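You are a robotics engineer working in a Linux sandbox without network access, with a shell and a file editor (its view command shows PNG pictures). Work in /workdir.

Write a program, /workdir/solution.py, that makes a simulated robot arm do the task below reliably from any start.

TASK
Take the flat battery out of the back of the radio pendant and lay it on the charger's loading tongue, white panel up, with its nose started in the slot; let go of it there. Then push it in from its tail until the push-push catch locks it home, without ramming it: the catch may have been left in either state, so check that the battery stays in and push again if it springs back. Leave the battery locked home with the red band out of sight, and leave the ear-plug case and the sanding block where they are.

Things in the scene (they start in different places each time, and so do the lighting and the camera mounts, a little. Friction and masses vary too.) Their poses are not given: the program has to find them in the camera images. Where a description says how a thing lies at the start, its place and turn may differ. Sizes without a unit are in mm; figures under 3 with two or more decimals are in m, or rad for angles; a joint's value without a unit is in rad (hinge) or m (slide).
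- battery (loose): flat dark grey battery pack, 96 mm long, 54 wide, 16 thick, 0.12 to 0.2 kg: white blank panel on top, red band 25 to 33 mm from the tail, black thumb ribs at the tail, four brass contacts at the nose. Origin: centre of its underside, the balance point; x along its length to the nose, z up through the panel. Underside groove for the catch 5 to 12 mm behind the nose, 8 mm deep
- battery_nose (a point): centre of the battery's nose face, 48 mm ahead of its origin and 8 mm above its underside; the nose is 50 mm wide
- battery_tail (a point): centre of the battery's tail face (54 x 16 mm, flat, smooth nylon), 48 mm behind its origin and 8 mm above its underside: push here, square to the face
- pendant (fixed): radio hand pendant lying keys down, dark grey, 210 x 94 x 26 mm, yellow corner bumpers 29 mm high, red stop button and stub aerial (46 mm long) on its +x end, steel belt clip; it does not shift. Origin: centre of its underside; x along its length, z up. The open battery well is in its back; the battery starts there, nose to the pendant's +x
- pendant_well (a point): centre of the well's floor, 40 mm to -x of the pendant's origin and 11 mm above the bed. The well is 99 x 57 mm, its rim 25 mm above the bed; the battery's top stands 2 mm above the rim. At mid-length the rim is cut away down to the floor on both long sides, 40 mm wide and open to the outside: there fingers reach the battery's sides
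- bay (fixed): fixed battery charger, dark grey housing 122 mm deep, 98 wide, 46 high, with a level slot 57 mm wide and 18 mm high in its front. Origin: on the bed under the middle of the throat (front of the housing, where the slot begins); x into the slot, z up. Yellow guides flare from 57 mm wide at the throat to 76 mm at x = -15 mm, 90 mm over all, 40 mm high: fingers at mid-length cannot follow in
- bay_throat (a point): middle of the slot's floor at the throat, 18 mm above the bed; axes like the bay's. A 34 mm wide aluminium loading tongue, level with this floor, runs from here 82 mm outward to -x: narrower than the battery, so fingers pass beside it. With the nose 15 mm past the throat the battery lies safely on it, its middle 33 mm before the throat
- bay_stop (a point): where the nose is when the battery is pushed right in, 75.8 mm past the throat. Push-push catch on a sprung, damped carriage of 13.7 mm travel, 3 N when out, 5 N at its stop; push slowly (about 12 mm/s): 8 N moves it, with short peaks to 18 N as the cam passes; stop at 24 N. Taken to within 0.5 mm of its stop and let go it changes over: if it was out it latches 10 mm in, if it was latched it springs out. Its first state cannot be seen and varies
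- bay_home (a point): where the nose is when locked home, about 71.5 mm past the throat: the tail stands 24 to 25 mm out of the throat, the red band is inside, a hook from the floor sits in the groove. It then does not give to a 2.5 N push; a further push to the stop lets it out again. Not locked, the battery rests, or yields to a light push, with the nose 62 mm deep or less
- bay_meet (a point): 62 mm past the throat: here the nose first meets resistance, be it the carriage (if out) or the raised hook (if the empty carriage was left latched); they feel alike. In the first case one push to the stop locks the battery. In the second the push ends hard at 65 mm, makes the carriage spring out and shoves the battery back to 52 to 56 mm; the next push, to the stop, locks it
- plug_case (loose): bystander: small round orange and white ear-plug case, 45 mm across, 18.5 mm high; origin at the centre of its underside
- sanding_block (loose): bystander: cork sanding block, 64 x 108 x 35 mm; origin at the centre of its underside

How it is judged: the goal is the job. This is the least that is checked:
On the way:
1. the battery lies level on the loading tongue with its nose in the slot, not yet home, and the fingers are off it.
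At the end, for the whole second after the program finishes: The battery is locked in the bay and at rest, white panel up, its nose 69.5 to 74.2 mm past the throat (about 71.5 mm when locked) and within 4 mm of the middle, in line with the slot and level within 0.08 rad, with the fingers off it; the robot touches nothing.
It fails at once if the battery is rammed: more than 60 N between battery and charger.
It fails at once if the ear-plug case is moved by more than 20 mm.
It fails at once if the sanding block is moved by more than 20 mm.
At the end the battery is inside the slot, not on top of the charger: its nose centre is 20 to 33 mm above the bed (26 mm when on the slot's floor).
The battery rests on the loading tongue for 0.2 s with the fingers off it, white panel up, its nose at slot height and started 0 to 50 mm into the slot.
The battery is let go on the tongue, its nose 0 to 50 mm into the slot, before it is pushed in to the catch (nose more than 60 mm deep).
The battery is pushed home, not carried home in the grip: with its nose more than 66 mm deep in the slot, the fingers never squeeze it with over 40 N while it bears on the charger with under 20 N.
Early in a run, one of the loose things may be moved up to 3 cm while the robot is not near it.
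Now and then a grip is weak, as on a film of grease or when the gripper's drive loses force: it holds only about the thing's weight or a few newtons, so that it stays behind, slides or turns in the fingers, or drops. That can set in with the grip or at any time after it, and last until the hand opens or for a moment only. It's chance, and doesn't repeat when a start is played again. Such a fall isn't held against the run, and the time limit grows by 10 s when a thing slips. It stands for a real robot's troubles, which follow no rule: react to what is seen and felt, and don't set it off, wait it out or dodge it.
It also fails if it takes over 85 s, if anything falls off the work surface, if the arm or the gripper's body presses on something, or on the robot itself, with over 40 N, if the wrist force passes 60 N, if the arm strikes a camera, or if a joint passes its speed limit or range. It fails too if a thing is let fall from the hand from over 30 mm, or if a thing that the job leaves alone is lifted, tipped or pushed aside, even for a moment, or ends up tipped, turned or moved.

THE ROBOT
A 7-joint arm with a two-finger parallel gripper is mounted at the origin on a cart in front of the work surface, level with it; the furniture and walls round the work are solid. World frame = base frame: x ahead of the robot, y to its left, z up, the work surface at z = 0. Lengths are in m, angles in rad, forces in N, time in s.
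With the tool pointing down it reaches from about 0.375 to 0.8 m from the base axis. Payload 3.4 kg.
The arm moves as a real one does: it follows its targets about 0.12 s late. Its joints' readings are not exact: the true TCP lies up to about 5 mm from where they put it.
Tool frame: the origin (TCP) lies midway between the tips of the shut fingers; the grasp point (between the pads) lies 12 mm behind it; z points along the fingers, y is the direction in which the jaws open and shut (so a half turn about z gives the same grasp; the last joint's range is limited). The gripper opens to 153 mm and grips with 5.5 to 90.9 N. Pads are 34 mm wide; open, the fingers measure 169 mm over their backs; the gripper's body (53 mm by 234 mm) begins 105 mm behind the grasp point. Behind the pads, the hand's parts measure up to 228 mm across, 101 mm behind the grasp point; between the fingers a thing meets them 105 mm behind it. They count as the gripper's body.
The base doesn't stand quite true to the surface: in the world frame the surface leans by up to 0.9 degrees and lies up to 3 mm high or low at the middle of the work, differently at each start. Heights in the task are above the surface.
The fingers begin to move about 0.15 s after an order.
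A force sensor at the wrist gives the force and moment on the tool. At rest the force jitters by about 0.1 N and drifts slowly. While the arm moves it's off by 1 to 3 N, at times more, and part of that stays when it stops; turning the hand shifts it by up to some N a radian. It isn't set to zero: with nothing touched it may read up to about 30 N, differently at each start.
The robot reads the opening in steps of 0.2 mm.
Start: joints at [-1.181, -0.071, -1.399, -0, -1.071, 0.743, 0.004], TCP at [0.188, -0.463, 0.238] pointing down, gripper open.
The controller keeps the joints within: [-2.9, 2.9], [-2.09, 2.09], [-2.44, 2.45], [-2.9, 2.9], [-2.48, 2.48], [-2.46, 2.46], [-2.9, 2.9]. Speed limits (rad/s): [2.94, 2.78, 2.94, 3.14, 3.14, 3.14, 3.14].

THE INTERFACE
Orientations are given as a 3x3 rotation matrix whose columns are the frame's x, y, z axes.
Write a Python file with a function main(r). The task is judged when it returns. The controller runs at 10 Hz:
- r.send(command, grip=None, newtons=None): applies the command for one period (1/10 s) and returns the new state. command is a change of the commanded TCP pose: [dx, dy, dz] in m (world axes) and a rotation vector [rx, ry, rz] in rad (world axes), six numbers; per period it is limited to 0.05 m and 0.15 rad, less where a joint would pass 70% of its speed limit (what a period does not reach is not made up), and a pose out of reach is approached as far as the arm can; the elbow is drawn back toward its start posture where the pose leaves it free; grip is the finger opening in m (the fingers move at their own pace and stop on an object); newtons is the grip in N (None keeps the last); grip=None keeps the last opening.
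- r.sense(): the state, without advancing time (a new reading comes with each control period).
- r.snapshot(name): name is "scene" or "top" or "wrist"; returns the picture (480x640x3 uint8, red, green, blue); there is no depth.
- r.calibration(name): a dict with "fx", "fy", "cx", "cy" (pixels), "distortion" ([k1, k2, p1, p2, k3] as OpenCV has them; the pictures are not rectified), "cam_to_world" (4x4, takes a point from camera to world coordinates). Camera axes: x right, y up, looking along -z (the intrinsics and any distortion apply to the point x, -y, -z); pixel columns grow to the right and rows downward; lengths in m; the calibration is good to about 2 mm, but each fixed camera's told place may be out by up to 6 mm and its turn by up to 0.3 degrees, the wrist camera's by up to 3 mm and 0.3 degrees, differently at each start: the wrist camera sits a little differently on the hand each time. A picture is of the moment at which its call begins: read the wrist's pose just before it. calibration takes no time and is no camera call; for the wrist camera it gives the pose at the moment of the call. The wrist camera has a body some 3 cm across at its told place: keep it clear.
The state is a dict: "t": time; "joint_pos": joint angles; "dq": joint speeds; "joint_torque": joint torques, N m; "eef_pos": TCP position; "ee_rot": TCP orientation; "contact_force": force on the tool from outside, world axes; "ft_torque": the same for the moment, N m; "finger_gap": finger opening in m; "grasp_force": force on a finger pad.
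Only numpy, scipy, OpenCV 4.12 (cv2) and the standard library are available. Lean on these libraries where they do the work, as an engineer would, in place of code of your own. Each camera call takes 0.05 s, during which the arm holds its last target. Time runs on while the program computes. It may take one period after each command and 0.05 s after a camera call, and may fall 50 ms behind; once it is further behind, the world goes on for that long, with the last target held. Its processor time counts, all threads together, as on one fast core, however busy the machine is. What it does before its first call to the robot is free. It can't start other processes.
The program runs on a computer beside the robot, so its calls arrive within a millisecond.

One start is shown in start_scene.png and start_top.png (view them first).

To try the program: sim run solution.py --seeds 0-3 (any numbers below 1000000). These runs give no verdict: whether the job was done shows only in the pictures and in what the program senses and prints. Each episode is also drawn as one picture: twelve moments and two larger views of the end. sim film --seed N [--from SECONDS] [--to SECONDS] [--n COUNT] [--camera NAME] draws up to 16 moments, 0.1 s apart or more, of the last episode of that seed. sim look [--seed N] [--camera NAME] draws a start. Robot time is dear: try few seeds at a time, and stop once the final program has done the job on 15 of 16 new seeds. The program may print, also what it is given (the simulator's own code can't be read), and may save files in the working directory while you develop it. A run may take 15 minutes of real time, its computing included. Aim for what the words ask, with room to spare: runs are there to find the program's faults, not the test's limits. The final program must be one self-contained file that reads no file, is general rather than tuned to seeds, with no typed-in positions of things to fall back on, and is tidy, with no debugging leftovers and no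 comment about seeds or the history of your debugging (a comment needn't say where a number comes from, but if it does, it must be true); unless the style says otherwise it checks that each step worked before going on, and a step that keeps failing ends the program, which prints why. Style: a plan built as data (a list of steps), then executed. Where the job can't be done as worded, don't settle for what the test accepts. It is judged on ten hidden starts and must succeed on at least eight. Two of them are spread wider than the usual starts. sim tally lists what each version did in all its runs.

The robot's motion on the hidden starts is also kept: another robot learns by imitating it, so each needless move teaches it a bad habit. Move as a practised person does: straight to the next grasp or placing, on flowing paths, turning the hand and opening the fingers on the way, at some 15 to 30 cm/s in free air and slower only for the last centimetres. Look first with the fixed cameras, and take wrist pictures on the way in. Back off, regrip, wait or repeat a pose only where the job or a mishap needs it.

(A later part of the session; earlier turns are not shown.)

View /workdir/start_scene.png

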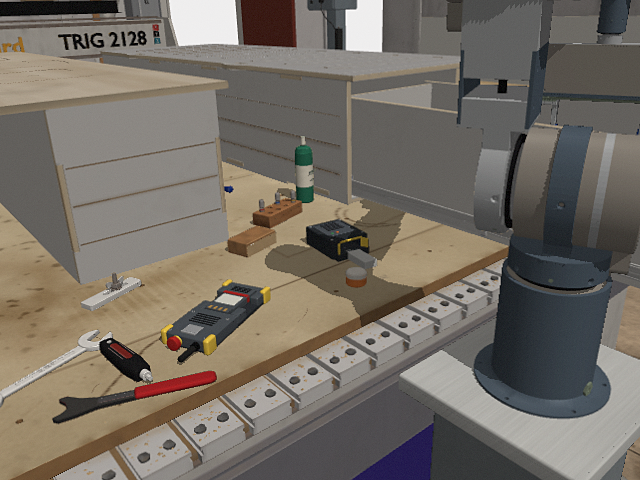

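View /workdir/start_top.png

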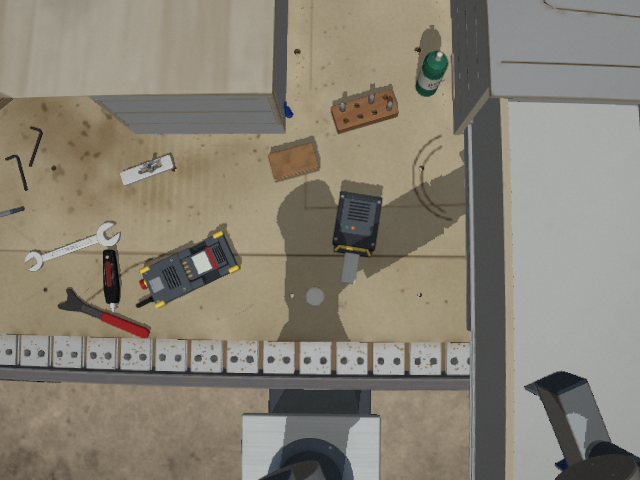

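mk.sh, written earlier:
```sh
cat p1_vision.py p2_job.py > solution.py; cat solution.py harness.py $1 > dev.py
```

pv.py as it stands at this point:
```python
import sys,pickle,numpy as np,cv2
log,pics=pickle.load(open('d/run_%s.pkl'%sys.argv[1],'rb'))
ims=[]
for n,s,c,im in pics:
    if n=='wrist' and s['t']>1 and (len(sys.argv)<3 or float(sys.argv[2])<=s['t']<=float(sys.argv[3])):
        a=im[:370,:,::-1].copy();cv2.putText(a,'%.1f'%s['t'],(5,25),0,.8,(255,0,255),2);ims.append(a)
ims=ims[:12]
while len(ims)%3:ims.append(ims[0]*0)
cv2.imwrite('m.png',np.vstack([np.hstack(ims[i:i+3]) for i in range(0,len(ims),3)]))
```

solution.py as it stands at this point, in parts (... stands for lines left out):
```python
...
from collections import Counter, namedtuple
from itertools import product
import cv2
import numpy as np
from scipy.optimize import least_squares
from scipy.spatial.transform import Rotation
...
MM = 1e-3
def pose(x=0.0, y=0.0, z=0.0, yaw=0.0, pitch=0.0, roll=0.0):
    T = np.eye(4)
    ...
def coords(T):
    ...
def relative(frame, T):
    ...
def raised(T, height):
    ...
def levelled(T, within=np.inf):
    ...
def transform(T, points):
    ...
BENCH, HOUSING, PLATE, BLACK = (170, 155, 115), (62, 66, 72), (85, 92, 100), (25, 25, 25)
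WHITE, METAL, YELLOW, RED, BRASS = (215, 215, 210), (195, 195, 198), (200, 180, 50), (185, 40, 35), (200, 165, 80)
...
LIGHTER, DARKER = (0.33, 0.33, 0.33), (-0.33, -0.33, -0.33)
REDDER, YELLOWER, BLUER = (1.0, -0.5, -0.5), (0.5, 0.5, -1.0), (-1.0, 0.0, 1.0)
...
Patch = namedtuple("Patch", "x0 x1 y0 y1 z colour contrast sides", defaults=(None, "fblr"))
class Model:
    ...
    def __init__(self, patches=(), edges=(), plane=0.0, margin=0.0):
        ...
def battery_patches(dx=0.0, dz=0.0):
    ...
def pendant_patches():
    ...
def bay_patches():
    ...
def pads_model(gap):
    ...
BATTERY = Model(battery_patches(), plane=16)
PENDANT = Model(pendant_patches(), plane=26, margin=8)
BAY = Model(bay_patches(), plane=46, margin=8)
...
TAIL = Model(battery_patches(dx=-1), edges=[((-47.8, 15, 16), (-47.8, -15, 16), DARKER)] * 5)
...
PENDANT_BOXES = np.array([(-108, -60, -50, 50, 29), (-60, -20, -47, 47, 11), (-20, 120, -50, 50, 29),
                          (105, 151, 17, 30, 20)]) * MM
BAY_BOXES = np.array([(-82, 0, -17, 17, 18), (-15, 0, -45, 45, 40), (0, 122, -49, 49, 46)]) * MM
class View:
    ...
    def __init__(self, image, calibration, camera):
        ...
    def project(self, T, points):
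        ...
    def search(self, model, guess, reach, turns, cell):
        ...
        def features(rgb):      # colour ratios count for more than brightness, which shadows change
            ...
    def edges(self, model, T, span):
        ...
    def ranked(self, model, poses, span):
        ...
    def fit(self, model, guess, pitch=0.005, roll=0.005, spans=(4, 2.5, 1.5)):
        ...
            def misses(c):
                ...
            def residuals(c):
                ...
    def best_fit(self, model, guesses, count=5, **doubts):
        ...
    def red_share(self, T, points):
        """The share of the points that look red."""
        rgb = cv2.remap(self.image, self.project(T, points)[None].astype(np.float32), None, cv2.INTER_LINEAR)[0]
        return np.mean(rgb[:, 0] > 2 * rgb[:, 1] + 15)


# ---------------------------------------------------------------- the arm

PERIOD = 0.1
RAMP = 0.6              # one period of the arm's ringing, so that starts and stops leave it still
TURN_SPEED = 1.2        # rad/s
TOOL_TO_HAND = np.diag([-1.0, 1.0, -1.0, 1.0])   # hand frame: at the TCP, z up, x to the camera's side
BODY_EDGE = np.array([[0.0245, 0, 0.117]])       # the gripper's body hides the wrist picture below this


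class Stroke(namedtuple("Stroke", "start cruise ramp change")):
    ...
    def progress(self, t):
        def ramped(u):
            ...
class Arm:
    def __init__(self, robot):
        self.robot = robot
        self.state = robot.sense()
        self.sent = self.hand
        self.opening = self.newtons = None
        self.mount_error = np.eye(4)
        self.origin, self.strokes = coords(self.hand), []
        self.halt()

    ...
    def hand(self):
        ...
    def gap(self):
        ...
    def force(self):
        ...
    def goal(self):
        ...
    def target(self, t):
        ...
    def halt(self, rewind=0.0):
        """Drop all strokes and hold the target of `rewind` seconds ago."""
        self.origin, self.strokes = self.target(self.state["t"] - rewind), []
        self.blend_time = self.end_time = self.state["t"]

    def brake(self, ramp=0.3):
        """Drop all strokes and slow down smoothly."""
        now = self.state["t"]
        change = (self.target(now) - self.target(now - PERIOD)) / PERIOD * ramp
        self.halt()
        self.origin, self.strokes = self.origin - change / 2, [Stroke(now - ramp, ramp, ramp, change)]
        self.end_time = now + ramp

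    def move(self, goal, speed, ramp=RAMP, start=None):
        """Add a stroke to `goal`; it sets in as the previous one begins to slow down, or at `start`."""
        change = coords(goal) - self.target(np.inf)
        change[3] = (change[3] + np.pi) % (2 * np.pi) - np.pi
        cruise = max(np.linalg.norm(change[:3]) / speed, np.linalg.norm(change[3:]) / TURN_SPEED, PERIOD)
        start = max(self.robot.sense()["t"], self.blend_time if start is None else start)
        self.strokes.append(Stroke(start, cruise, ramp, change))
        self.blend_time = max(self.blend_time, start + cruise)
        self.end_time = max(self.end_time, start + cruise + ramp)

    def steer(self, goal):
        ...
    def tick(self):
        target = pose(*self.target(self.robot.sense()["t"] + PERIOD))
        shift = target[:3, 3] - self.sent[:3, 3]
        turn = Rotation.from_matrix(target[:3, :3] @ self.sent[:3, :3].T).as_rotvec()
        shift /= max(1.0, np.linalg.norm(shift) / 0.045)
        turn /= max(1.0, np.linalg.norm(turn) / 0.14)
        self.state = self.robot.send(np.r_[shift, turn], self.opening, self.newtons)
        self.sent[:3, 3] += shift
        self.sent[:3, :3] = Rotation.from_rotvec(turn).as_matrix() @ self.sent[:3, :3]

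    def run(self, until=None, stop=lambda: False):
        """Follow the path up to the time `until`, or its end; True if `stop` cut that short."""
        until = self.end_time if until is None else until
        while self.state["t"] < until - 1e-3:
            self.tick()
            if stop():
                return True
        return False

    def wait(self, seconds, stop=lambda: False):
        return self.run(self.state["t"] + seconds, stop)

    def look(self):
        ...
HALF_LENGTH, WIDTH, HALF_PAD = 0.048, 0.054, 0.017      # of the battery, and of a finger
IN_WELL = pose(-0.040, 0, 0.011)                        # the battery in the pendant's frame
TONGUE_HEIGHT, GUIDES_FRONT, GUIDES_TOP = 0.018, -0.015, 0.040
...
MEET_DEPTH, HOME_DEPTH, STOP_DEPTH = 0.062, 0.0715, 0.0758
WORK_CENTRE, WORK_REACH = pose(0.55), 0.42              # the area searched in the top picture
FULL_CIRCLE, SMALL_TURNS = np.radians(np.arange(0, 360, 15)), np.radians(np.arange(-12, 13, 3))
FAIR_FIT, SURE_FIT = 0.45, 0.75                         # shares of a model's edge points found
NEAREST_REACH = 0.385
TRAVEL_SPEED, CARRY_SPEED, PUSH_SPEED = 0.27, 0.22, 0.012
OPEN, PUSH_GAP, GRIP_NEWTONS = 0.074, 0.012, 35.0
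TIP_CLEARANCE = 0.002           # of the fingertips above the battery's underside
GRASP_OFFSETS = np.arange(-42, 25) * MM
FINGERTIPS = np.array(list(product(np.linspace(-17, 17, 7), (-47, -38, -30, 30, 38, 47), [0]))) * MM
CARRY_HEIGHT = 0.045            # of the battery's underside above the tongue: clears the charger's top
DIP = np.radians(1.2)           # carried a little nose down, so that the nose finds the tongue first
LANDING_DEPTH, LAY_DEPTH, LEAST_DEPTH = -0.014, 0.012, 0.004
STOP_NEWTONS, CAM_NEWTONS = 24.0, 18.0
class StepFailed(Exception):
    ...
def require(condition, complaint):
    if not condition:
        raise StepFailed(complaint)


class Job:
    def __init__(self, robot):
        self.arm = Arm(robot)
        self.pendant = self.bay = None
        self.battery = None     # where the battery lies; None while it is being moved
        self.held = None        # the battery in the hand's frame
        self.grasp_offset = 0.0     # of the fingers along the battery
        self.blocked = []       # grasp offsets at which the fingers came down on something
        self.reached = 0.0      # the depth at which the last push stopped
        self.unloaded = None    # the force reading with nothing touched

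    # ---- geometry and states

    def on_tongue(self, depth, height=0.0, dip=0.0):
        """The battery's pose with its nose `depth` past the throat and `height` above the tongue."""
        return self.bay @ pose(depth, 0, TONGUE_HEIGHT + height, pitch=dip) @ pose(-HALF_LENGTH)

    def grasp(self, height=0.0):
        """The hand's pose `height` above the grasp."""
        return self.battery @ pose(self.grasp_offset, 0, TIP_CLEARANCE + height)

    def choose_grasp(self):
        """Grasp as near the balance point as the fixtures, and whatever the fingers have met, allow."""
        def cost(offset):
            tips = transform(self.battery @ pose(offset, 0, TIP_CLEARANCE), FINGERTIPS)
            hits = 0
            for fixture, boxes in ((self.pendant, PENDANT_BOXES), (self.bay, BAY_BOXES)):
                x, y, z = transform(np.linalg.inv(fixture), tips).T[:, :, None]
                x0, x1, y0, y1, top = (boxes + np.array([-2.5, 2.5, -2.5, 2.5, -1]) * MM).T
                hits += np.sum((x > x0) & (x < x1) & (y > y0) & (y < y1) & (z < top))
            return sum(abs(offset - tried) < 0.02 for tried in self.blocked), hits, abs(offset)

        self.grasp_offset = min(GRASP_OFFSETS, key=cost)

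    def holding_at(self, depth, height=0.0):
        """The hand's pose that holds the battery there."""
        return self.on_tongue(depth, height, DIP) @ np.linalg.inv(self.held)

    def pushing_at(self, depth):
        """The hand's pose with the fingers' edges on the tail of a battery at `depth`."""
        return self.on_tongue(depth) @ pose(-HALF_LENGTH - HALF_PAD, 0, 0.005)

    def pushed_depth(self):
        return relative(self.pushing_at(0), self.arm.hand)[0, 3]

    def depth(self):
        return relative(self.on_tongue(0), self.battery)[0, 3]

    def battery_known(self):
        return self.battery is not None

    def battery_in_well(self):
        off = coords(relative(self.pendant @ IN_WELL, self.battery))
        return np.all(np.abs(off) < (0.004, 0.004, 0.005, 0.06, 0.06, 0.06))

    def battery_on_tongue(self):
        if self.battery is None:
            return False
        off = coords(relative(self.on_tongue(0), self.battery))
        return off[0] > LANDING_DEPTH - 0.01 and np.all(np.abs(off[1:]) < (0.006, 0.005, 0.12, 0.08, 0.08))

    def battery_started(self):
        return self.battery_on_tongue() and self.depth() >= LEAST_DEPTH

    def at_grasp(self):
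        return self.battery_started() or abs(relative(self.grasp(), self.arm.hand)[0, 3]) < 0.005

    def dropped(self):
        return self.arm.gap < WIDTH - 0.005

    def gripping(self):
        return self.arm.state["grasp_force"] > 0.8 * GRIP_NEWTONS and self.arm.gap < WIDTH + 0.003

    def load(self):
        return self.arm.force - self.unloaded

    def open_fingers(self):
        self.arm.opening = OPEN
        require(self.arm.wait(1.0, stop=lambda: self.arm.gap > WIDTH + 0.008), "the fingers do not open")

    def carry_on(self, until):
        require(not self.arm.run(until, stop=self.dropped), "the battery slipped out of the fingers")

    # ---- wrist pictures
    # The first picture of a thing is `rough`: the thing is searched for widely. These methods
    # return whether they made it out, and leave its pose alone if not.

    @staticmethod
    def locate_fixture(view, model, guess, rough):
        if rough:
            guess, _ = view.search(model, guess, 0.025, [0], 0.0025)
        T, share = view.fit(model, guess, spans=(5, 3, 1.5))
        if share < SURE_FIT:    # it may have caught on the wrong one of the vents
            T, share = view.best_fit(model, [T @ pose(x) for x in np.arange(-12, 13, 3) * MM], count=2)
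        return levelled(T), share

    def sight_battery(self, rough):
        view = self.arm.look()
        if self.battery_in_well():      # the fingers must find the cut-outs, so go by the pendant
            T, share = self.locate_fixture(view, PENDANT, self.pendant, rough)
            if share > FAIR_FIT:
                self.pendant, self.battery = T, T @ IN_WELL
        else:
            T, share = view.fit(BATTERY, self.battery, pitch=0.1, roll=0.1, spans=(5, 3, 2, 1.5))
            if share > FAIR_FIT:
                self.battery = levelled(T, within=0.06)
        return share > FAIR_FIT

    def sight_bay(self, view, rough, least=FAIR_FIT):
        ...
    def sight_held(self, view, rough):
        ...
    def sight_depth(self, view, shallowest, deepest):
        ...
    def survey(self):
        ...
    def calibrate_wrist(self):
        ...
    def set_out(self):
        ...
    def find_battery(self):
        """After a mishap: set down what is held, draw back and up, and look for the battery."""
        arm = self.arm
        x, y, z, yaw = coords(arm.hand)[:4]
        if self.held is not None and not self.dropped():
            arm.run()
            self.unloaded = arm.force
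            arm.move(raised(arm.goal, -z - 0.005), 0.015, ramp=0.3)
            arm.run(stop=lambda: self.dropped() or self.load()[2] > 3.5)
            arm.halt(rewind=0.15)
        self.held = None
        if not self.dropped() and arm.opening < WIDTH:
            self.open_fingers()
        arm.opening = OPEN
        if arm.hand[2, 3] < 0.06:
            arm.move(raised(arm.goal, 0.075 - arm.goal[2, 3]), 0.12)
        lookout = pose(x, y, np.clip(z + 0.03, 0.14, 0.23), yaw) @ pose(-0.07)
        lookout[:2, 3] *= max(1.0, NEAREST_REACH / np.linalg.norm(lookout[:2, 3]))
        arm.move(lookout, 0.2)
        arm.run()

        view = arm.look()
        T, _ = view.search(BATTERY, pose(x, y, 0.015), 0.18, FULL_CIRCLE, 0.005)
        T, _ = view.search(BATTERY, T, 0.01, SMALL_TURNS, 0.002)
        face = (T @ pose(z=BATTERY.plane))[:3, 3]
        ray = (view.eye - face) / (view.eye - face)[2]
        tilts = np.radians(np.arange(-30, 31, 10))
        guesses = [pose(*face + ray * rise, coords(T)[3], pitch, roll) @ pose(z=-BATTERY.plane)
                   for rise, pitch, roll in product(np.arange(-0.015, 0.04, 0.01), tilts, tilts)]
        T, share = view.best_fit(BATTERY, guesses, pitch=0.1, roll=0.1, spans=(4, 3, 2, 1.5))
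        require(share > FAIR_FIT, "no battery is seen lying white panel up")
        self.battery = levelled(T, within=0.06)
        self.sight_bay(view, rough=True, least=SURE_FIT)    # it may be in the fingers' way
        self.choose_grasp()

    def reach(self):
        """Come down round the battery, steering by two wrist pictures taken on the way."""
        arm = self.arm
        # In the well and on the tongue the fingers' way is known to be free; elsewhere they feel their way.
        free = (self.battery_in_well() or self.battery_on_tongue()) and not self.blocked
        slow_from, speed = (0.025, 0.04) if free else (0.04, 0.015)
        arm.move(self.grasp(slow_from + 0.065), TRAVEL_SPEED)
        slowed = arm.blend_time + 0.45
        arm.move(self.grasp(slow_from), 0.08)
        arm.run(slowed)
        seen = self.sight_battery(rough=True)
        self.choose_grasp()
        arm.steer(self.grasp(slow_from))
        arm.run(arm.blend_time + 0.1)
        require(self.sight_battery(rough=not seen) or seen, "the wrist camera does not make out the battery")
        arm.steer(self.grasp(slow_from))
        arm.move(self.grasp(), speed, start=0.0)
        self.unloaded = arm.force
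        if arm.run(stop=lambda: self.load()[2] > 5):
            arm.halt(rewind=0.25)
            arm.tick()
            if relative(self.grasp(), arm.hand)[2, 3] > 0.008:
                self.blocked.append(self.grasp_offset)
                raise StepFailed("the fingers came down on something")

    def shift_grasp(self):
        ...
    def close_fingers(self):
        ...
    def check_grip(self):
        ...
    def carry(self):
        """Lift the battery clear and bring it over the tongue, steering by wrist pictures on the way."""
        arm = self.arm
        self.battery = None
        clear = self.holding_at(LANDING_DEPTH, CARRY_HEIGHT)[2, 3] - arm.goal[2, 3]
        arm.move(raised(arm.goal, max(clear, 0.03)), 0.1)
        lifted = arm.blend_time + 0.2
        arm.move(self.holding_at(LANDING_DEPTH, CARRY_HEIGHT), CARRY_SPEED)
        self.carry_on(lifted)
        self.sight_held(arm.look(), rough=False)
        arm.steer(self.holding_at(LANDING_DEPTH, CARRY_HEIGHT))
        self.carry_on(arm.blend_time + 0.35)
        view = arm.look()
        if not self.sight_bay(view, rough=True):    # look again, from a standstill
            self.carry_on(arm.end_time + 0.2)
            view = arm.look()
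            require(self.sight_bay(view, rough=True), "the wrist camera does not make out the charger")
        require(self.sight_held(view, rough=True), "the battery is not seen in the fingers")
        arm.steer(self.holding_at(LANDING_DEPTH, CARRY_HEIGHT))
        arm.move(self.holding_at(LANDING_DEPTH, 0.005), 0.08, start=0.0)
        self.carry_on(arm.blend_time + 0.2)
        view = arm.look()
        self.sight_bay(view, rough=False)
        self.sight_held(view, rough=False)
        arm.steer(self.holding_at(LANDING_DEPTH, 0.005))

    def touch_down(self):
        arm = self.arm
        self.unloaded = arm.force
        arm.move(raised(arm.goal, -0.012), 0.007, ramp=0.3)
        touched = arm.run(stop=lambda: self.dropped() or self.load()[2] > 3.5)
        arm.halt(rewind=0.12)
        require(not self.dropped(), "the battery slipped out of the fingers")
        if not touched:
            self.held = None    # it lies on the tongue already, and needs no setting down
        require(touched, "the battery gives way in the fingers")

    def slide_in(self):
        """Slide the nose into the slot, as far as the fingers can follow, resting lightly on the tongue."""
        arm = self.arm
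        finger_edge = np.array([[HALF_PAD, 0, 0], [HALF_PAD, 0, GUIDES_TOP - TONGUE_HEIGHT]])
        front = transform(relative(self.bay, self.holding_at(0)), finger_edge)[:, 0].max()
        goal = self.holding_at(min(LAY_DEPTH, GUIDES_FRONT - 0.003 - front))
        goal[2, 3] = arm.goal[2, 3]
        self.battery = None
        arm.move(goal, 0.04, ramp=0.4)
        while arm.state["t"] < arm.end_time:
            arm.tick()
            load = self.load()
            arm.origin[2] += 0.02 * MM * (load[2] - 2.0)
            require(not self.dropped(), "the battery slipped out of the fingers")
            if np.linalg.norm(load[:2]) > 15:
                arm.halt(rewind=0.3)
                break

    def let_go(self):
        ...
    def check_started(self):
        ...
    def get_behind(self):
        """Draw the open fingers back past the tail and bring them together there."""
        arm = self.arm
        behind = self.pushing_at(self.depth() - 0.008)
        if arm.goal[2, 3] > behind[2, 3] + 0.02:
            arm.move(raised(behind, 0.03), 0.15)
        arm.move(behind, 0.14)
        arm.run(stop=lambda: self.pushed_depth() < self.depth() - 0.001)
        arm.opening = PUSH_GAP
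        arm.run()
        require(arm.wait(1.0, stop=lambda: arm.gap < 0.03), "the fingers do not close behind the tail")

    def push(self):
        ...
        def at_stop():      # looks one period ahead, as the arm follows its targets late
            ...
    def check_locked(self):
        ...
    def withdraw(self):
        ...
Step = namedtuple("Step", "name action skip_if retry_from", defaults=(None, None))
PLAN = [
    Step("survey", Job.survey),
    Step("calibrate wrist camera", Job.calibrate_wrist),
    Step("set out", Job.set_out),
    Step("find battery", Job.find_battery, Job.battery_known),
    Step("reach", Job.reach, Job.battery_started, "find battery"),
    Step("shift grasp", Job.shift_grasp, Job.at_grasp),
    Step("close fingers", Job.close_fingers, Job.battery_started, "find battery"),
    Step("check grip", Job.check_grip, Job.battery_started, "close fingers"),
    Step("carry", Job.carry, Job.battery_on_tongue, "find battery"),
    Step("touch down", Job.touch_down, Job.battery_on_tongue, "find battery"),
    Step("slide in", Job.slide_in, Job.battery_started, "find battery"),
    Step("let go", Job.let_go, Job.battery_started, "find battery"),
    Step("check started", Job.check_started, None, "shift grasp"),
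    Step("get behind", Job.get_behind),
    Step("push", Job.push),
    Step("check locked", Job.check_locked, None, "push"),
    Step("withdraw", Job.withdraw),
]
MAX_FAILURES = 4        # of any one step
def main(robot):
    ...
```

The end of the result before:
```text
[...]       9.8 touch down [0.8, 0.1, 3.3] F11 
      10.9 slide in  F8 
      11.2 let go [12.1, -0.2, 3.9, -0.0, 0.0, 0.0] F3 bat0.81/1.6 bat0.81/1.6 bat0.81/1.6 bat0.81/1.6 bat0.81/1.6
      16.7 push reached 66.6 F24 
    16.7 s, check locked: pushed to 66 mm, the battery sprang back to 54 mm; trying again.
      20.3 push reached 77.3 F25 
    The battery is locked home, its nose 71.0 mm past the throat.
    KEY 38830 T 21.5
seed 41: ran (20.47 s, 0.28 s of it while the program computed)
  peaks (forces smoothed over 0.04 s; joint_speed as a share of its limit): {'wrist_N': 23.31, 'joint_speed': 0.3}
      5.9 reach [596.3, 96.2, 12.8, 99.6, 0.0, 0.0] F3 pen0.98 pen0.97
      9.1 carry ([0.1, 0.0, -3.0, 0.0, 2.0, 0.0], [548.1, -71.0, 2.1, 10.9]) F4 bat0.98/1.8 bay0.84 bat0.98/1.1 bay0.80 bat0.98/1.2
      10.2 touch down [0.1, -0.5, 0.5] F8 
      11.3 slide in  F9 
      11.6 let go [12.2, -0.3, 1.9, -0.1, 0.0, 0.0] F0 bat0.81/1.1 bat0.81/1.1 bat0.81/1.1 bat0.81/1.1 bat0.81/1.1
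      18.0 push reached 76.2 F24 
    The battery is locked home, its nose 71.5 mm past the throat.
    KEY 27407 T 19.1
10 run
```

```bash
cd /workdir; python3 - <<'E'
def rep(s,a,b):
    assert s.count(a)==1,a
    return s.replace(a,b)
s=open('p2_job.py').read()
# path clock
s=rep(s,"        self.sent = self.hand\n","        self.sent, self.sent_at = self.hand, self.state[\"t\"]\n        self.now = 0.0      # the path's clock: it keeps time through a camera call, but waits for longer work\n")
s=rep(s,'self.target(self.state["t"] - rewind)','self.target(self.now - rewind)')
s=rep(s,'self.blend_time = self.end_time = self.state["t"]','self.blend_time = self.end_time = self.now')
s=rep(s,'now = self.state["t"]\n','now = self.now\n')
s=rep(s,'max(self.robot.sense()["t"], self.blend_time','max(self.now, self.blend_time')
s=rep(s,'''        target = pose(*self.target(self.robot.sense()["t"] + PERIOD))
''','''        self.now += PERIOD + min(self.robot.sense()["t"] - self.sent_at, CAMERA_TIME)
        target = pose(*self.target(self.now))
''')
s=rep(s,"        self.sent[:3, 3] += shift\n","        self.sent_at = self.state[\"t\"]\n        self.sent[:3, 3] += shift\n")
s=rep(s,'while self.state["t"] < until','while self.now < until')
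s=rep(s,'self.run(self.state["t"] + seconds','self.run(self.now + seconds')
s=rep(s,'while arm.state["t"] < arm.end_time','while arm.now < arm.end_time')
s=rep(s,"PERIOD = 0.1\n","PERIOD, CAMERA_TIME = 0.1, 0.05\n")
# tongue height
s=s.replace("self.holding_at(LANDING_DEPTH, 0.005)","self.holding_at(LANDING_DEPTH, HOVER_HEIGHT)")
s=rep(s,"raised(arm.goal, -0.012), 0.007","raised(arm.goal, -HOVER_HEIGHT - 0.006), 0.007")
s=rep(s,"DIP = np","HOVER_HEIGHT = 0.006            # from here the tongue is found by touch\nDIP = np")
s=rep(s,"(0.006, 0.005, 0.12, 0.08, 0.08)","(0.006, 0.007, 0.12, 0.08, 0.08)")
s=rep(s,'''        behind = self.pushing_at''','''        self.bay = raised(self.bay, relative(self.on_tongue(0), self.battery)[2, 3])    # the tongue is under it
        behind = self.pushing_at''')
# loose battery locator
a=s.index("        T, _ = view.search(BATTERY, pose(x, y");b=s.index('        require(share > FAIR_FIT, "no battery')
s=s[:a]+"        T, share = self.locate_battery(view, pose(x, y, 0.015), 0.18, FULL_CIRCLE)\n"+s[b:]
s=rep(s,'''white panel up")
        self.battery = levelled(T, within=0.06)
''','''white panel up")
        self.battery = T
''')
s=rep(s,"    def sight_battery(",'''    @staticmethod
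    def locate_battery(view, guess, reach, turns):
        """Find the battery by itself, at whatever height and tilt it has come to rest."""
        T, _ = view.search(BATTERY, guess, reach, turns, 0.005)
        T, _ = view.search(BATTERY, T, 0.01, SMALL_TURNS, 0.002)
        face = (T @ pose(z=BATTERY.plane))[:3, 3]
        ray = (view.eye - face) / (view.eye - face)[2]
        yaw, tilts = coords(T)[3], np.radians(np.arange(-30, 31, 10))
        guesses = [pose(*face + ray * rise, yaw, pitch, roll) @ pose(z=-BATTERY.plane)
                   for rise, pitch, roll in product(np.arange(-0.015, 0.04, 0.01), tilts, tilts)]
        T, share = view.best_fit(BATTERY, guesses, pitch=0.1, roll=0.1, spans=(4, 3, 2, 1.5))
        return levelled(T, within=0.06), share

    def sight_battery(''')
s=rep(s,'''                self.pendant, self.battery = T, T @ IN_WELL
''','''                self.pendant, self.battery = T, T @ IN_WELL
            if rough and share < SURE_FIT:      # half hidden, or the battery has been moved
                T, alone = self.locate_battery(view, self.battery, 0.045, SMALL_TURNS)
                if alone > SURE_FIT:
                    self.battery, share = T, alone
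''')
a=s.index("        # In the well and on the tongue");b=s.index("        self.unloaded = arm.force\n        if arm.run(stop=lambda: self.load()[2] > 5)")
s=s[:a]+'''        arm.move(self.grasp(0.09), TRAVEL_SPEED)
        slowed = arm.blend_time + 0.45
        arm.move(self.grasp(0.025), 0.08)
        arm.run(slowed)
        seen = self.sight_battery(rough=True)
        self.choose_grasp()
        # In the well and on the tongue the fingers' way is known to be free; elsewhere they feel their way.
        free = (self.battery_in_well() or self.battery_on_tongue()) and not self.blocked
        slow_from, speed = (0.025, 0.04) if free else (0.04, 0.015)
        arm.steer(self.grasp(slow_from))
        arm.run(arm.blend_time + 0.1)
        require(self.sight_battery(rough=not seen) or seen, "the wrist camera does not make out the battery")
        arm.steer(self.grasp(slow_from))
        arm.move(self.grasp(), speed, start=0.0)
'''+s[b:]
open('p2_job.py','w').write(s)
E
sh mk.sh; sim run dev.py --seeds 60-60 | grep -v drawn | tee o.txt; k=$(grep KEY o.txt | awk '{print $2}'); python3 - $k <<'E'
import sys,pickle,numpy as np,cv2
log,pics=pickle.load(open('d/run_%s.pkl'%sys.argv[1],'rb'))
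t=np.array([s['t'] for c,g,s in log]);P=np.array([s['eef_pos'] for c,g,s in log]);v=np.r_[0,np.linalg.norm(np.diff(P,axis=0),axis=1)/np.diff(t)]
im=np.full((500,1500,3),255,'u1')
for y,col in((v/.35,(255,0,0)),(P[:,2]/.35,(0,150,0)),(np.array([s['finger_gap'] for c,g,s in log])/.16,(0,0,255)),(np.array([np.linalg.norm(c[:3]) for c,g,s in log])*10/.35,(200,200,0))):
    cv2.polylines(im,[np.int32(np.c_[t*60,490-y*470])],False,col,1,cv2.LINE_AA)
for k in range(25):cv2.putText(im,str(k),(k*60,499),0,.4,(0,0,0))
cv2.imwrite('m.png',im)
E
```

View /workdir/m.png

```bash
cd /workdir; cat p2_job.py
```

```text
seed 60: ran (20.84 s, 0.54 s of it while the program computed)
  peaks (forces smoothed over 0.04 s; joint_speed as a share of its limit): {'wrist_N': 24.41, 'joint_speed': 0.38}
  printed:
      0.0 survey ([506.0, -289.7, 0.0, 93.0], [618.5, 80.5, 0.0, 15.0]) F0 
      0.6 calibrate wrist camera [2.2, -3.0, -0.1] F0 pad0.95
      5.5 reach [502.2, -326.2, 11.7, 91.0, 0.0, 0.0] F4 pen0.77 pen0.75
      9.3 carry ([-0.4, 0.0, -2.6, 0.0, 0.0, 0.0], [613.6, 85.2, 0.8, 16.4]) F4 bat1.00/0.5 bay0.95 bat1.00/1.3 bay1.00 bat1.00/1.4
      10.6 touch down [0.6, -0.4, 0.9] F7 
      11.7 slide in  F6 
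      12.0 let go [11.9, -0.2, 1.2, -0.2, 0.0, 0.0] F3 bat0.79/0.5 bat0.79/0.5 bat0.79/0.5 bat0.79/0.5 bat0.79/0.5
      18.4 push reached 76.6 F25 
    The battery is locked home, its nose 71.5 mm past the throat.
    KEY 13296 T 19.5
1 run
```

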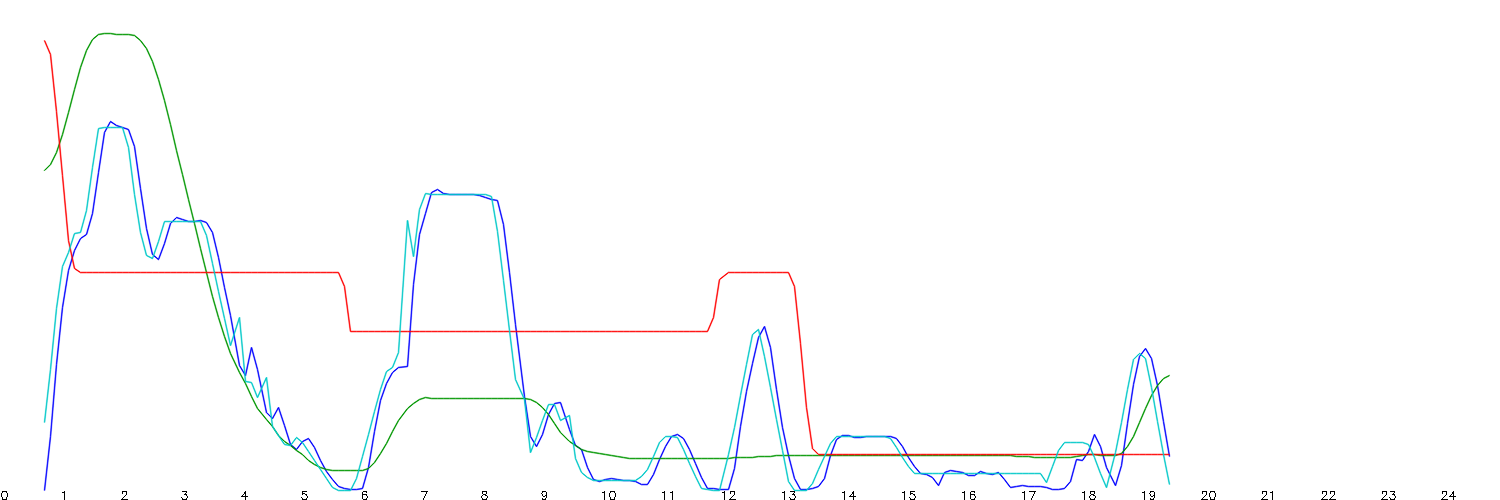

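```text

# ---------------------------------------------------------------- the arm

PERIOD, CAMERA_TIME = 0.1, 0.05
RAMP = 0.6              # one period of the arm's ringing, so that starts and stops leave it still
TURN_SPEED = 1.2        # rad/s
TOOL_TO_HAND = np.diag([-1.0, 1.0, -1.0, 1.0])   # hand frame: at the TCP, z up, x to the camera's side
BODY_EDGE = np.array([[0.0245, 0, 0.117]])       # the gripper's body hides the wrist picture below this


class Stroke(namedtuple("Stroke", "start cruise ramp change")):
    """A straight move with a trapezoid speed profile. Overlapping strokes add up to a smooth path."""

    def progress(self, t):
        def ramped(u):
            return max(u, 0) ** 2 / (2 * self.ramp) if u < self.ramp else u - self.ramp / 2
        return self.change * (ramped(t - self.start) - ramped(t - self.start - self.cruise)) / self.cruise


class Arm:
    def __init__(self, robot):
        self.robot = robot
        self.state = robot.sense()
        self.sent, self.sent_at = self.hand, self.state["t"]
        self.now = 0.0      # the path's clock: it keeps time through a camera call, but waits for longer work
        self.opening = self.newtons = None
        self.mount_error = np.eye(4)
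        self.origin, self.strokes = coords(self.hand), []
        self.halt()

    @property
    def hand(self):
        T = np.eye(4)
        T[:3, :3], T[:3, 3] = self.state["ee_rot"], self.state["eef_pos"]
        return T @ TOOL_TO_HAND

    @property
    def gap(self):
        return self.state["finger_gap"]

    @property
    def force(self):
        return np.array(self.state["contact_force"])

    @property
    def goal(self):
        return pose(*self.target(np.inf))

    def target(self, t):
        return self.origin + sum(s.progress(min(t, s.start + s.cruise + s.ramp)) for s in self.strokes)

    def halt(self, rewind=0.0):
        """Drop all strokes and hold the target of `rewind` seconds ago."""
        self.origin, self.strokes = self.target(self.now - rewind), []
        self.blend_time = self.end_time = self.now

    def brake(self, ramp=0.3):
        """Drop all strokes and slow down smoothly."""
        now = self.now
        change = (self.target(now) - self.target(now - PERIOD)) / PERIOD * ramp
        self.halt()
        self.origin, self.strokes = self.origin - change / 2, [Stroke(now - ramp, ramp, ramp, change)]
        self.end_time = now + ramp

    def move(self, goal, speed, ramp=RAMP, start=None):
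        """Add a stroke to `goal`; it sets in as the previous one begins to slow down, or at `start`."""
        change = coords(goal) - self.target(np.inf)
        change[3] = (change[3] + np.pi) % (2 * np.pi) - np.pi
        cruise = max(np.linalg.norm(change[:3]) / speed, np.linalg.norm(change[3:]) / TURN_SPEED, PERIOD)
        start = max(self.now, self.blend_time if start is None else start)
        self.strokes.append(Stroke(start, cruise, ramp, change))
        self.blend_time = max(self.blend_time, start + cruise)
        self.end_time = max(self.end_time, start + cruise + ramp)

    def steer(self, goal):
        """Bend the path under way so that it ends at `goal`."""
        self.move(goal, 0.08, ramp=0.4, start=0.0)

    def tick(self):
        self.now += PERIOD + min(self.robot.sense()["t"] - self.sent_at, CAMERA_TIME)
        target = pose(*self.target(self.now))
        shift = target[:3, 3] - self.sent[:3, 3]
        turn = Rotation.from_matrix(target[:3, :3] @ self.sent[:3, :3].T).as_rotvec()
        shift /= max(1.0, np.linalg.norm(shift) / 0.045)
        turn /= max(1.0, np.linalg.norm(turn) / 0.14)
        self.state = self.robot.send(np.r_[shift, turn], self.opening, self.newtons)
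        self.sent_at = self.state["t"]
        self.sent[:3, 3] += shift
        self.sent[:3, :3] = Rotation.from_rotvec(turn).as_matrix() @ self.sent[:3, :3]

    def run(self, until=None, stop=lambda: False):
        """Follow the path up to the time `until`, or its end; True if `stop` cut that short."""
        until = self.end_time if until is None else until
        while self.now < until - 1e-3:
            self.tick()
            if stop():
                return True
        return False

    def wait(self, seconds, stop=lambda: False):
        return self.run(self.now + seconds, stop)

    def look(self):
        """A wrist picture, with the camera's mounting error taken out and the gripper's body masked."""
        self.state = self.robot.sense()
        calibration = self.robot.calibration("wrist")
        camera = self.hand @ np.linalg.inv(self.mount_error) @ relative(self.hand, calibration["cam_to_world"])
        view = View(self.robot.snapshot("wrist"), calibration, camera)
        view.clear_size[1] = view.project(self.hand, BODY_EDGE)[0, 1]
        return view


# ---------------------------------------------------------------- the steps

HALF_LENGTH, WIDTH, HALF_PAD = 0.048, 0.054, 0.017      # of the battery, and of a finger
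IN_WELL = pose(-0.040, 0, 0.011)                        # the battery in the pendant's frame
TONGUE_HEIGHT, GUIDES_FRONT, GUIDES_TOP = 0.018, -0.015, 0.040
# A "depth" is how far the battery's nose is past the throat.
MEET_DEPTH, HOME_DEPTH, STOP_DEPTH = 0.062, 0.0715, 0.0758

WORK_CENTRE, WORK_REACH = pose(0.55), 0.42              # the area searched in the top picture
FULL_CIRCLE, SMALL_TURNS = np.radians(np.arange(0, 360, 15)), np.radians(np.arange(-12, 13, 3))
FAIR_FIT, SURE_FIT = 0.45, 0.75                         # shares of a model's edge points found

NEAREST_REACH = 0.385
TRAVEL_SPEED, CARRY_SPEED, PUSH_SPEED = 0.27, 0.22, 0.012
OPEN, PUSH_GAP, GRIP_NEWTONS = 0.074, 0.012, 35.0
TIP_CLEARANCE = 0.002           # of the fingertips above the battery's underside
GRASP_OFFSETS = np.arange(-42, 25) * MM
FINGERTIPS = np.array(list(product(np.linspace(-17, 17, 7), (-47, -38, -30, 30, 38, 47), [0]))) * MM
CARRY_HEIGHT = 0.045            # of the battery's underside above the tongue: clears the charger's top
HOVER_HEIGHT = 0.006            # from here the tongue is found by touch
DIP = np.radians(1.2)           # carried a little nose down, so that the nose finds the tongue first
LANDING_DEPTH, LAY_DEPTH, LEAST_DEPTH = -0.014, 0.012, 0.004
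STOP_NEWTONS, CAM_NEWTONS = 24.0, 18.0


class StepFailed(Exception):
    pass


def require(condition, complaint):
    if not condition:
        raise StepFailed(complaint)


class Job:
    def __init__(self, robot):
        self.arm = Arm(robot)
        self.pendant = self.bay = None
        self.battery = None     # where the battery lies; None while it is being moved
        self.held = None        # the battery in the hand's frame
        self.grasp_offset = 0.0     # of the fingers along the battery
        self.blocked = []       # grasp offsets at which the fingers came down on something
        self.reached = 0.0      # the depth at which the last push stopped
        self.unloaded = None    # the force reading with nothing touched

    # ---- geometry and states

    def on_tongue(self, depth, height=0.0, dip=0.0):
        """The battery's pose with its nose `depth` past the throat and `height` above the tongue."""
        return self.bay @ pose(depth, 0, TONGUE_HEIGHT + height, pitch=dip) @ pose(-HALF_LENGTH)

    def grasp(self, height=0.0):
        """The hand's pose `height` above the grasp."""
        return self.battery @ pose(self.grasp_offset, 0, TIP_CLEARANCE + height)

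    def choose_grasp(self):
        """Grasp as near the balance point as the fixtures, and whatever the fingers have met, allow."""
        def cost(offset):
            tips = transform(self.battery @ pose(offset, 0, TIP_CLEARANCE), FINGERTIPS)
            hits = 0
            for fixture, boxes in ((self.pendant, PENDANT_BOXES), (self.bay, BAY_BOXES)):
                x, y, z = transform(np.linalg.inv(fixture), tips).T[:, :, None]
                x0, x1, y0, y1, top = (boxes + np.array([-2.5, 2.5, -2.5, 2.5, -1]) * MM).T
                hits += np.sum((x > x0) & (x < x1) & (y > y0) & (y < y1) & (z < top))
            return sum(abs(offset - tried) < 0.02 for tried in self.blocked), hits, abs(offset)

        self.grasp_offset = min(GRASP_OFFSETS, key=cost)

    def holding_at(self, depth, height=0.0):
        """The hand's pose that holds the battery there."""
        return self.on_tongue(depth, height, DIP) @ np.linalg.inv(self.held)

    def pushing_at(self, depth):
        """The hand's pose with the fingers' edges on the tail of a battery at `depth`."""
        return self.on_tongue(depth) @ pose(-HALF_LENGTH - HALF_PAD, 0, 0.005)

    def pushed_depth(self):
        return relative(self.pushing_at(0), self.arm.hand)[0, 3]

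    def depth(self):
        return relative(self.on_tongue(0), self.battery)[0, 3]

    def battery_known(self):
        return self.battery is not None

    def battery_in_well(self):
        off = coords(relative(self.pendant @ IN_WELL, self.battery))
        return np.all(np.abs(off) < (0.004, 0.004, 0.005, 0.06, 0.06, 0.06))

    def battery_on_tongue(self):
        if self.battery is None:
            return False
        off = coords(relative(self.on_tongue(0), self.battery))
        return off[0] > LANDING_DEPTH - 0.01 and np.all(np.abs(off[1:]) < (0.006, 0.007, 0.12, 0.08, 0.08))

    def battery_started(self):
        return self.battery_on_tongue() and self.depth() >= LEAST_DEPTH

    def at_grasp(self):
        return self.battery_started() or abs(relative(self.grasp(), self.arm.hand)[0, 3]) < 0.005

    def dropped(self):
        return self.arm.gap < WIDTH - 0.005

    def gripping(self):
        return self.arm.state["grasp_force"] > 0.8 * GRIP_NEWTONS and self.arm.gap < WIDTH + 0.003

    def load(self):
        return self.arm.force - self.unloaded

    def open_fingers(self):
        self.arm.opening = OPEN
        require(self.arm.wait(1.0, stop=lambda: self.arm.gap > WIDTH + 0.008), "the fingers do not open")

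    def carry_on(self, until):
        require(not self.arm.run(until, stop=self.dropped), "the battery slipped out of the fingers")

    # ---- wrist pictures
    # The first picture of a thing is `rough`: the thing is searched for widely. These methods
    # return whether they made it out, and leave its pose alone if not.

    @staticmethod
    def locate_fixture(view, model, guess, rough):
        if rough:
            guess, _ = view.search(model, guess, 0.025, [0], 0.0025)
        T, share = view.fit(model, guess, spans=(5, 3, 1.5))
        if share < SURE_FIT:    # it may have caught on the wrong one of the vents
            T, share = view.best_fit(model, [T @ pose(x) for x in np.arange(-12, 13, 3) * MM], count=2)
        return levelled(T), share

    @staticmethod
    def locate_battery(view, guess, reach, turns):
        """Find the battery by itself, at whatever height and tilt it has come to rest."""
        T, _ = view.search(BATTERY, guess, reach, turns, 0.005)
        T, _ = view.search(BATTERY, T, 0.01, SMALL_TURNS, 0.002)
        face = (T @ pose(z=BATTERY.plane))[:3, 3]
        ray = (view.eye - face) / (view.eye - face)[2]
        yaw, tilts = coords(T)[3], np.radians(np.arange(-30, 31, 10))
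        guesses = [pose(*face + ray * rise, yaw, pitch, roll) @ pose(z=-BATTERY.plane)
                   for rise, pitch, roll in product(np.arange(-0.015, 0.04, 0.01), tilts, tilts)]
        T, share = view.best_fit(BATTERY, guesses, pitch=0.1, roll=0.1, spans=(4, 3, 2, 1.5))
        return levelled(T, within=0.06), share

    def sight_battery(self, rough):
        view = self.arm.look()
        if self.battery_in_well():      # the fingers must find the cut-outs, so go by the pendant
            T, share = self.locate_fixture(view, PENDANT, self.pendant, rough)
            if share > FAIR_FIT:
                self.pendant, self.battery = T, T @ IN_WELL
            if rough and share < SURE_FIT:      # half hidden, or the battery has been moved
                T, alone = self.locate_battery(view, self.battery, 0.045, SMALL_TURNS)
                if alone > SURE_FIT:
                    self.battery, share = T, alone
        else:
            T, share = view.fit(BATTERY, self.battery, pitch=0.1, roll=0.1, spans=(5, 3, 2, 1.5))
            if share > FAIR_FIT:
                self.battery = levelled(T, within=0.06)
        return share > FAIR_FIT

    def sight_bay(self, view, rough, least=FAIR_FIT):
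        T, share = self.locate_fixture(view, BAY, self.bay, rough)
        if share > least:
            self.bay = T
        return share > least

    def sight_held(self, view, rough):
        """Measure how the battery sits in the fingers: it may have slid or turned between the pads."""
        hand = self.arm.hand
        T, share = view.fit(BATTERY, hand @ self.held, pitch=0.1, spans=(6, 4, 2.5, 1.5))
        if rough and share < SURE_FIT:
            slips = product(self.held[0, 3] + np.arange(-9, 10, 3) * MM, np.arange(-6, 7, 4) * MM,
                            np.radians(np.arange(-48, 49, 4)))
            guesses = [hand @ pose(x, 0, z, pitch=turn) @ pose(z=-0.008) for x, z, turn in slips]
            T, share = view.best_fit(BATTERY, guesses, pitch=0.1)
        seen = share > (FAIR_FIT if rough else SURE_FIT)
        if seen:
            x, _, z, _, pitch, _ = coords(relative(hand, T))
            self.held = levelled(pose(x, 0, z, pitch=pitch), within=0.03)
        return seen

    def sight_depth(self, view, shallowest, deepest):
        """Measure the battery's depth from its tail."""
        places = [self.on_tongue(d) for d in np.arange(shallowest, deepest, 0.5 * MM)]
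        self.battery = view.ranked(TAIL, places, span=0.5)[0]

    # ---- the steps themselves

    def survey(self):
        robot = self.arm.robot
        calibration = robot.calibration("top")
        top = View(robot.snapshot("top"), calibration, np.array(calibration["cam_to_world"]))
        found = []
        for name, model in (("pendant", PENDANT), ("charger", BAY)):
            T, _ = top.search(model, WORK_CENTRE, WORK_REACH, FULL_CIRCLE, 0.01)
            T, score = top.search(model, T, 0.018, SMALL_TURNS, 0.003)
            require(score > 0.4, f"the top camera does not find the {name}")
            found.append(T)
        self.pendant, self.bay = found
        self.battery = self.pendant @ IN_WELL

    def calibrate_wrist(self):
        """The pads' places in the hand are known, so their picture shows the camera's mounting error."""
        arm = self.arm
        seen, share = arm.look().fit(pads_model(arm.gap), arm.hand, spans=(10, 4, 2))
        require(share > FAIR_FIT, "the wrist camera does not make out the finger pads")
        arm.mount_error = relative(arm.hand, seen)

    def set_out(self):
        """The hand starts low in an open drawer: rise over its side and swing round to the bench."""
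        arm = self.arm
        arm.opening, arm.newtons = OPEN, GRIP_NEWTONS
        yaw = coords(arm.goal)[3]
        turn = coords(self.battery)[3] - yaw
        turn -= 2 * np.pi * np.round((turn - np.pi / 2) / (2 * np.pi))
        above = raised(arm.goal, 0.1)
        arm.move(pose(*above[:3, 3], yaw + 0.12 * turn), TRAVEL_SPEED)
        arm.move(pose(*(pose(yaw=0.6) @ above)[:3, 3], yaw + 0.45 * turn), TRAVEL_SPEED)

    def find_battery(self):
        """After a mishap: set down what is held, draw back and up, and look for the battery."""
        arm = self.arm
        x, y, z, yaw = coords(arm.hand)[:4]
        if self.held is not None and not self.dropped():
            arm.run()
            self.unloaded = arm.force
            arm.move(raised(arm.goal, -z - 0.005), 0.015, ramp=0.3)
            arm.run(stop=lambda: self.dropped() or self.load()[2] > 3.5)
            arm.halt(rewind=0.15)
        self.held = None
        if not self.dropped() and arm.opening < WIDTH:
            self.open_fingers()
        arm.opening = OPEN
        if arm.hand[2, 3] < 0.06:
            arm.move(raised(arm.goal, 0.075 - arm.goal[2, 3]), 0.12)
        lookout = pose(x, y, np.clip(z + 0.03, 0.14, 0.23), yaw) @ pose(-0.07)
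        lookout[:2, 3] *= max(1.0, NEAREST_REACH / np.linalg.norm(lookout[:2, 3]))
        arm.move(lookout, 0.2)
        arm.run()

        view = arm.look()
        T, share = self.locate_battery(view, pose(x, y, 0.015), 0.18, FULL_CIRCLE)
        require(share > FAIR_FIT, "no battery is seen lying white panel up")
        self.battery = T
        self.sight_bay(view, rough=True, least=SURE_FIT)    # it may be in the fingers' way
        self.choose_grasp()

    def reach(self):
        """Come down round the battery, steering by two wrist pictures taken on the way."""
        arm = self.arm
        arm.move(self.grasp(0.09), TRAVEL_SPEED)
        slowed = arm.blend_time + 0.45
        arm.move(self.grasp(0.025), 0.08)
        arm.run(slowed)
        seen = self.sight_battery(rough=True)
        self.choose_grasp()
        # In the well and on the tongue the fingers' way is known to be free; elsewhere they feel their way.
        free = (self.battery_in_well() or self.battery_on_tongue()) and not self.blocked
        slow_from, speed = (0.025, 0.04) if free else (0.04, 0.015)
        arm.steer(self.grasp(slow_from))
        arm.run(arm.blend_time + 0.1)
        require(self.sight_battery(rough=not seen) or seen, "the wrist camera does not make out the battery")
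        arm.steer(self.grasp(slow_from))
        arm.move(self.grasp(), speed, start=0.0)
        self.unloaded = arm.force
        if arm.run(stop=lambda: self.load()[2] > 5):
            arm.halt(rewind=0.25)
            arm.tick()
            if relative(self.grasp(), arm.hand)[2, 3] > 0.008:
                self.blocked.append(self.grasp_offset)
                raise StepFailed("the fingers came down on something")

    def shift_grasp(self):
        """Run the open fingers along the battery to where they can take it further in."""
        self.choose_grasp()
        self.unloaded = self.arm.force
        self.arm.move(self.grasp(), 0.06, ramp=0.4)
        self.arm.run()

    def close_fingers(self):
        arm = self.arm
        if arm.opening < WIDTH:
            self.open_fingers()
        arm.opening = 0.0
        arm.wait(0.8, stop=self.gripping)
        require(not self.dropped(), "the fingers closed on nothing")

    def check_grip(self):
        require(self.gripping(), "the grip is weak or askew")
        x, _, z, _, pitch, _ = coords(relative(self.arm.hand, self.battery))
        self.held, self.blocked = pose(x, 0, z, pitch=pitch), []

    def carry(self):
        """Lift the battery clear and bring it over the tongue, steering by wrist pictures on the way."""
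        arm = self.arm
        self.battery = None
        clear = self.holding_at(LANDING_DEPTH, CARRY_HEIGHT)[2, 3] - arm.goal[2, 3]
        arm.move(raised(arm.goal, max(clear, 0.03)), 0.1)
        lifted = arm.blend_time + 0.2
        arm.move(self.holding_at(LANDING_DEPTH, CARRY_HEIGHT), CARRY_SPEED)
        self.carry_on(lifted)
        self.sight_held(arm.look(), rough=False)
        arm.steer(self.holding_at(LANDING_DEPTH, CARRY_HEIGHT))
        self.carry_on(arm.blend_time + 0.35)
        view = arm.look()
        if not self.sight_bay(view, rough=True):    # look again, from a standstill
            self.carry_on(arm.end_time + 0.2)
            view = arm.look()
            require(self.sight_bay(view, rough=True), "the wrist camera does not make out the charger")
        require(self.sight_held(view, rough=True), "the battery is not seen in the fingers")
        arm.steer(self.holding_at(LANDING_DEPTH, CARRY_HEIGHT))
        arm.move(self.holding_at(LANDING_DEPTH, HOVER_HEIGHT), 0.08, start=0.0)
        self.carry_on(arm.blend_time + 0.2)
        view = arm.look()
        self.sight_bay(view, rough=False)
        self.sight_held(view, rough=False)
        arm.steer(self.holding_at(LANDING_DEPTH, HOVER_HEIGHT))

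    def touch_down(self):
        arm = self.arm
        self.unloaded = arm.force
        arm.move(raised(arm.goal, -HOVER_HEIGHT - 0.006), 0.007, ramp=0.3)
        touched = arm.run(stop=lambda: self.dropped() or self.load()[2] > 3.5)
        arm.halt(rewind=0.12)
        require(not self.dropped(), "the battery slipped out of the fingers")
        if not touched:
            self.held = None    # it lies on the tongue already, and needs no setting down
        require(touched, "the battery gives way in the fingers")

    def slide_in(self):
        """Slide the nose into the slot, as far as the fingers can follow, resting lightly on the tongue."""
        arm = self.arm
        finger_edge = np.array([[HALF_PAD, 0, 0], [HALF_PAD, 0, GUIDES_TOP - TONGUE_HEIGHT]])
        front = transform(relative(self.bay, self.holding_at(0)), finger_edge)[:, 0].max()
        goal = self.holding_at(min(LAY_DEPTH, GUIDES_FRONT - 0.003 - front))
        goal[2, 3] = arm.goal[2, 3]
        self.battery = None
        arm.move(goal, 0.04, ramp=0.4)
        while arm.now < arm.end_time:
            arm.tick()
            load = self.load()
            arm.origin[2] += 0.02 * MM * (load[2] - 2.0)
            require(not self.dropped(), "the battery slipped out of the fingers")
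            if np.linalg.norm(load[:2]) > 15:
                arm.halt(rewind=0.3)
                break

    def let_go(self):
        arm = self.arm
        self.open_fingers()
        guess, self.held = arm.hand @ self.held, None
        guesses = [levelled(guess) @ pose(x, 0, z) for x, z in product(np.arange(-30, 5, 2) * MM, (0, -3 * MM))]
        T, share = arm.look().best_fit(BATTERY, guesses, pitch=0.05, roll=0.05)
        require(share > FAIR_FIT, "the battery is not seen on the tongue")
        self.battery = levelled(T, within=0.06)
        require(self.battery_on_tongue(), "the battery does not lie level on the tongue")

    def check_started(self):
        require(self.battery_started(), "the nose is not in the slot yet")

    def get_behind(self):
        """Draw the open fingers back past the tail and bring them together there."""
        arm = self.arm
        self.bay = raised(self.bay, relative(self.on_tongue(0), self.battery)[2, 3])    # the tongue is under it
        behind = self.pushing_at(self.depth() - 0.008)
        if arm.goal[2, 3] > behind[2, 3] + 0.02:
            arm.move(raised(behind, 0.03), 0.15)
        arm.move(behind, 0.14)
        arm.run(stop=lambda: self.pushed_depth() < self.depth() - 0.001)
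        arm.opening = PUSH_GAP
        arm.run()
        require(arm.wait(1.0, stop=lambda: arm.gap < 0.03), "the fingers do not close behind the tail")

    def push(self):
        """Slide the battery up to the catch, press slowly to the hard stop, and ease off."""
        arm = self.arm
        resistance = [0.0]

        def at_stop():      # looks one period ahead, as the arm follows its targets late
            resistance.append(-self.load() @ self.bay[:3, 0])
            return resistance[-1] > CAM_NEWTONS + 1.5 and 2 * resistance[-1] - resistance[-2] > STOP_NEWTONS - 1

        self.unloaded = arm.force
        arm.move(self.pushing_at(max(MEET_DEPTH - 0.005, self.pushed_depth())), 0.04, ramp=0.4)
        arm.move(self.pushing_at(STOP_DEPTH + 0.025), PUSH_SPEED, ramp=0.4)
        stopped = arm.run(stop=at_stop)
        self.reached = self.pushed_depth()
        arm.halt()
        arm.move(self.pushing_at(self.reached - 0.017), 0.035, ramp=0.3)
        arm.run()
        require(stopped, "the push meets no stop")
        require(self.reached > MEET_DEPTH - 0.003, f"the battery jams {self.reached / MM:.0f} mm into the slot")

    def check_locked(self):
        """With the fingers off it, only a locked battery stays home."""
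        view = self.arm.look()
        self.sight_depth(view, 0.035, 0.080)
        require(self.reached > HOME_DEPTH and abs(self.depth() - HOME_DEPTH) < 0.0035,
                f"pushed to {self.reached / MM:.0f} mm, the battery sprang back to {self.depth() / MM:.0f} mm")
        exposed = np.array([(x, y, 34) for x in range(-30, 0, 2) for y in range(-20, 21, 10)]) * MM
        require(view.red_share(self.bay, exposed) < 0.03, "the red band is still in sight")

    def withdraw(self):
        self.arm.move(self.arm.goal @ pose(-0.01, 0, 0.06), 0.15)
        self.arm.run()


# ---------------------------------------------------------------- the plan

# A step is passed over when `skip_if` holds. When a step fails, the step `retry_from` (by default
# the same one) is done in any case, and the plan goes on from there.
Step = namedtuple("Step", "name action skip_if retry_from", defaults=(None, None))

PLAN = [
    Step("survey", Job.survey),
    Step("calibrate wrist camera", Job.calibrate_wrist),
    Step("set out", Job.set_out),
    Step("find battery", Job.find_battery, Job.battery_known),
    Step("reach", Job.reach, Job.battery_started, "find battery"),
    Step("shift grasp", Job.shift_grasp, Job.at_grasp),
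    Step("close fingers", Job.close_fingers, Job.battery_started, "find battery"),
    Step("check grip", Job.check_grip, Job.battery_started, "close fingers"),
    Step("carry", Job.carry, Job.battery_on_tongue, "find battery"),
    Step("touch down", Job.touch_down, Job.battery_on_tongue, "find battery"),
    Step("slide in", Job.slide_in, Job.battery_started, "find battery"),
    Step("let go", Job.let_go, Job.battery_started, "find battery"),
    Step("check started", Job.check_started, None, "shift grasp"),
    Step("get behind", Job.get_behind),
    Step("push", Job.push),
    Step("check locked", Job.check_locked, None, "push"),
    Step("withdraw", Job.withdraw),
]
MAX_FAILURES = 4        # of any one step


def main(robot):
    job = Job(robot)
    names = [step.name for step in PLAN]
    failures = Counter()
    index, retrying = 0, False
    while index < len(PLAN):
        step = PLAN[index]
        try:
            if retrying or not (step.skip_if and step.skip_if(job)):
                step.action(job)
            index, retrying = index + 1, False
        except StepFailed as failure:
            job.arm.brake()
            failures[step.name] += 1
            if failures[step.name] == MAX_FAILURES:
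                job.arm.run()
                print(f"Giving up: '{step.name}' failed {MAX_FAILURES} times: {failure}.")
                return
            print(f"{job.arm.state['t']:.1f} s, {step.name}: {failure}; trying again.")
            index, retrying = names.index(step.retry_from or step.name), True
    print(f"The battery is locked home, its nose {job.depth() / MM:.1f} mm past the throat.")
```

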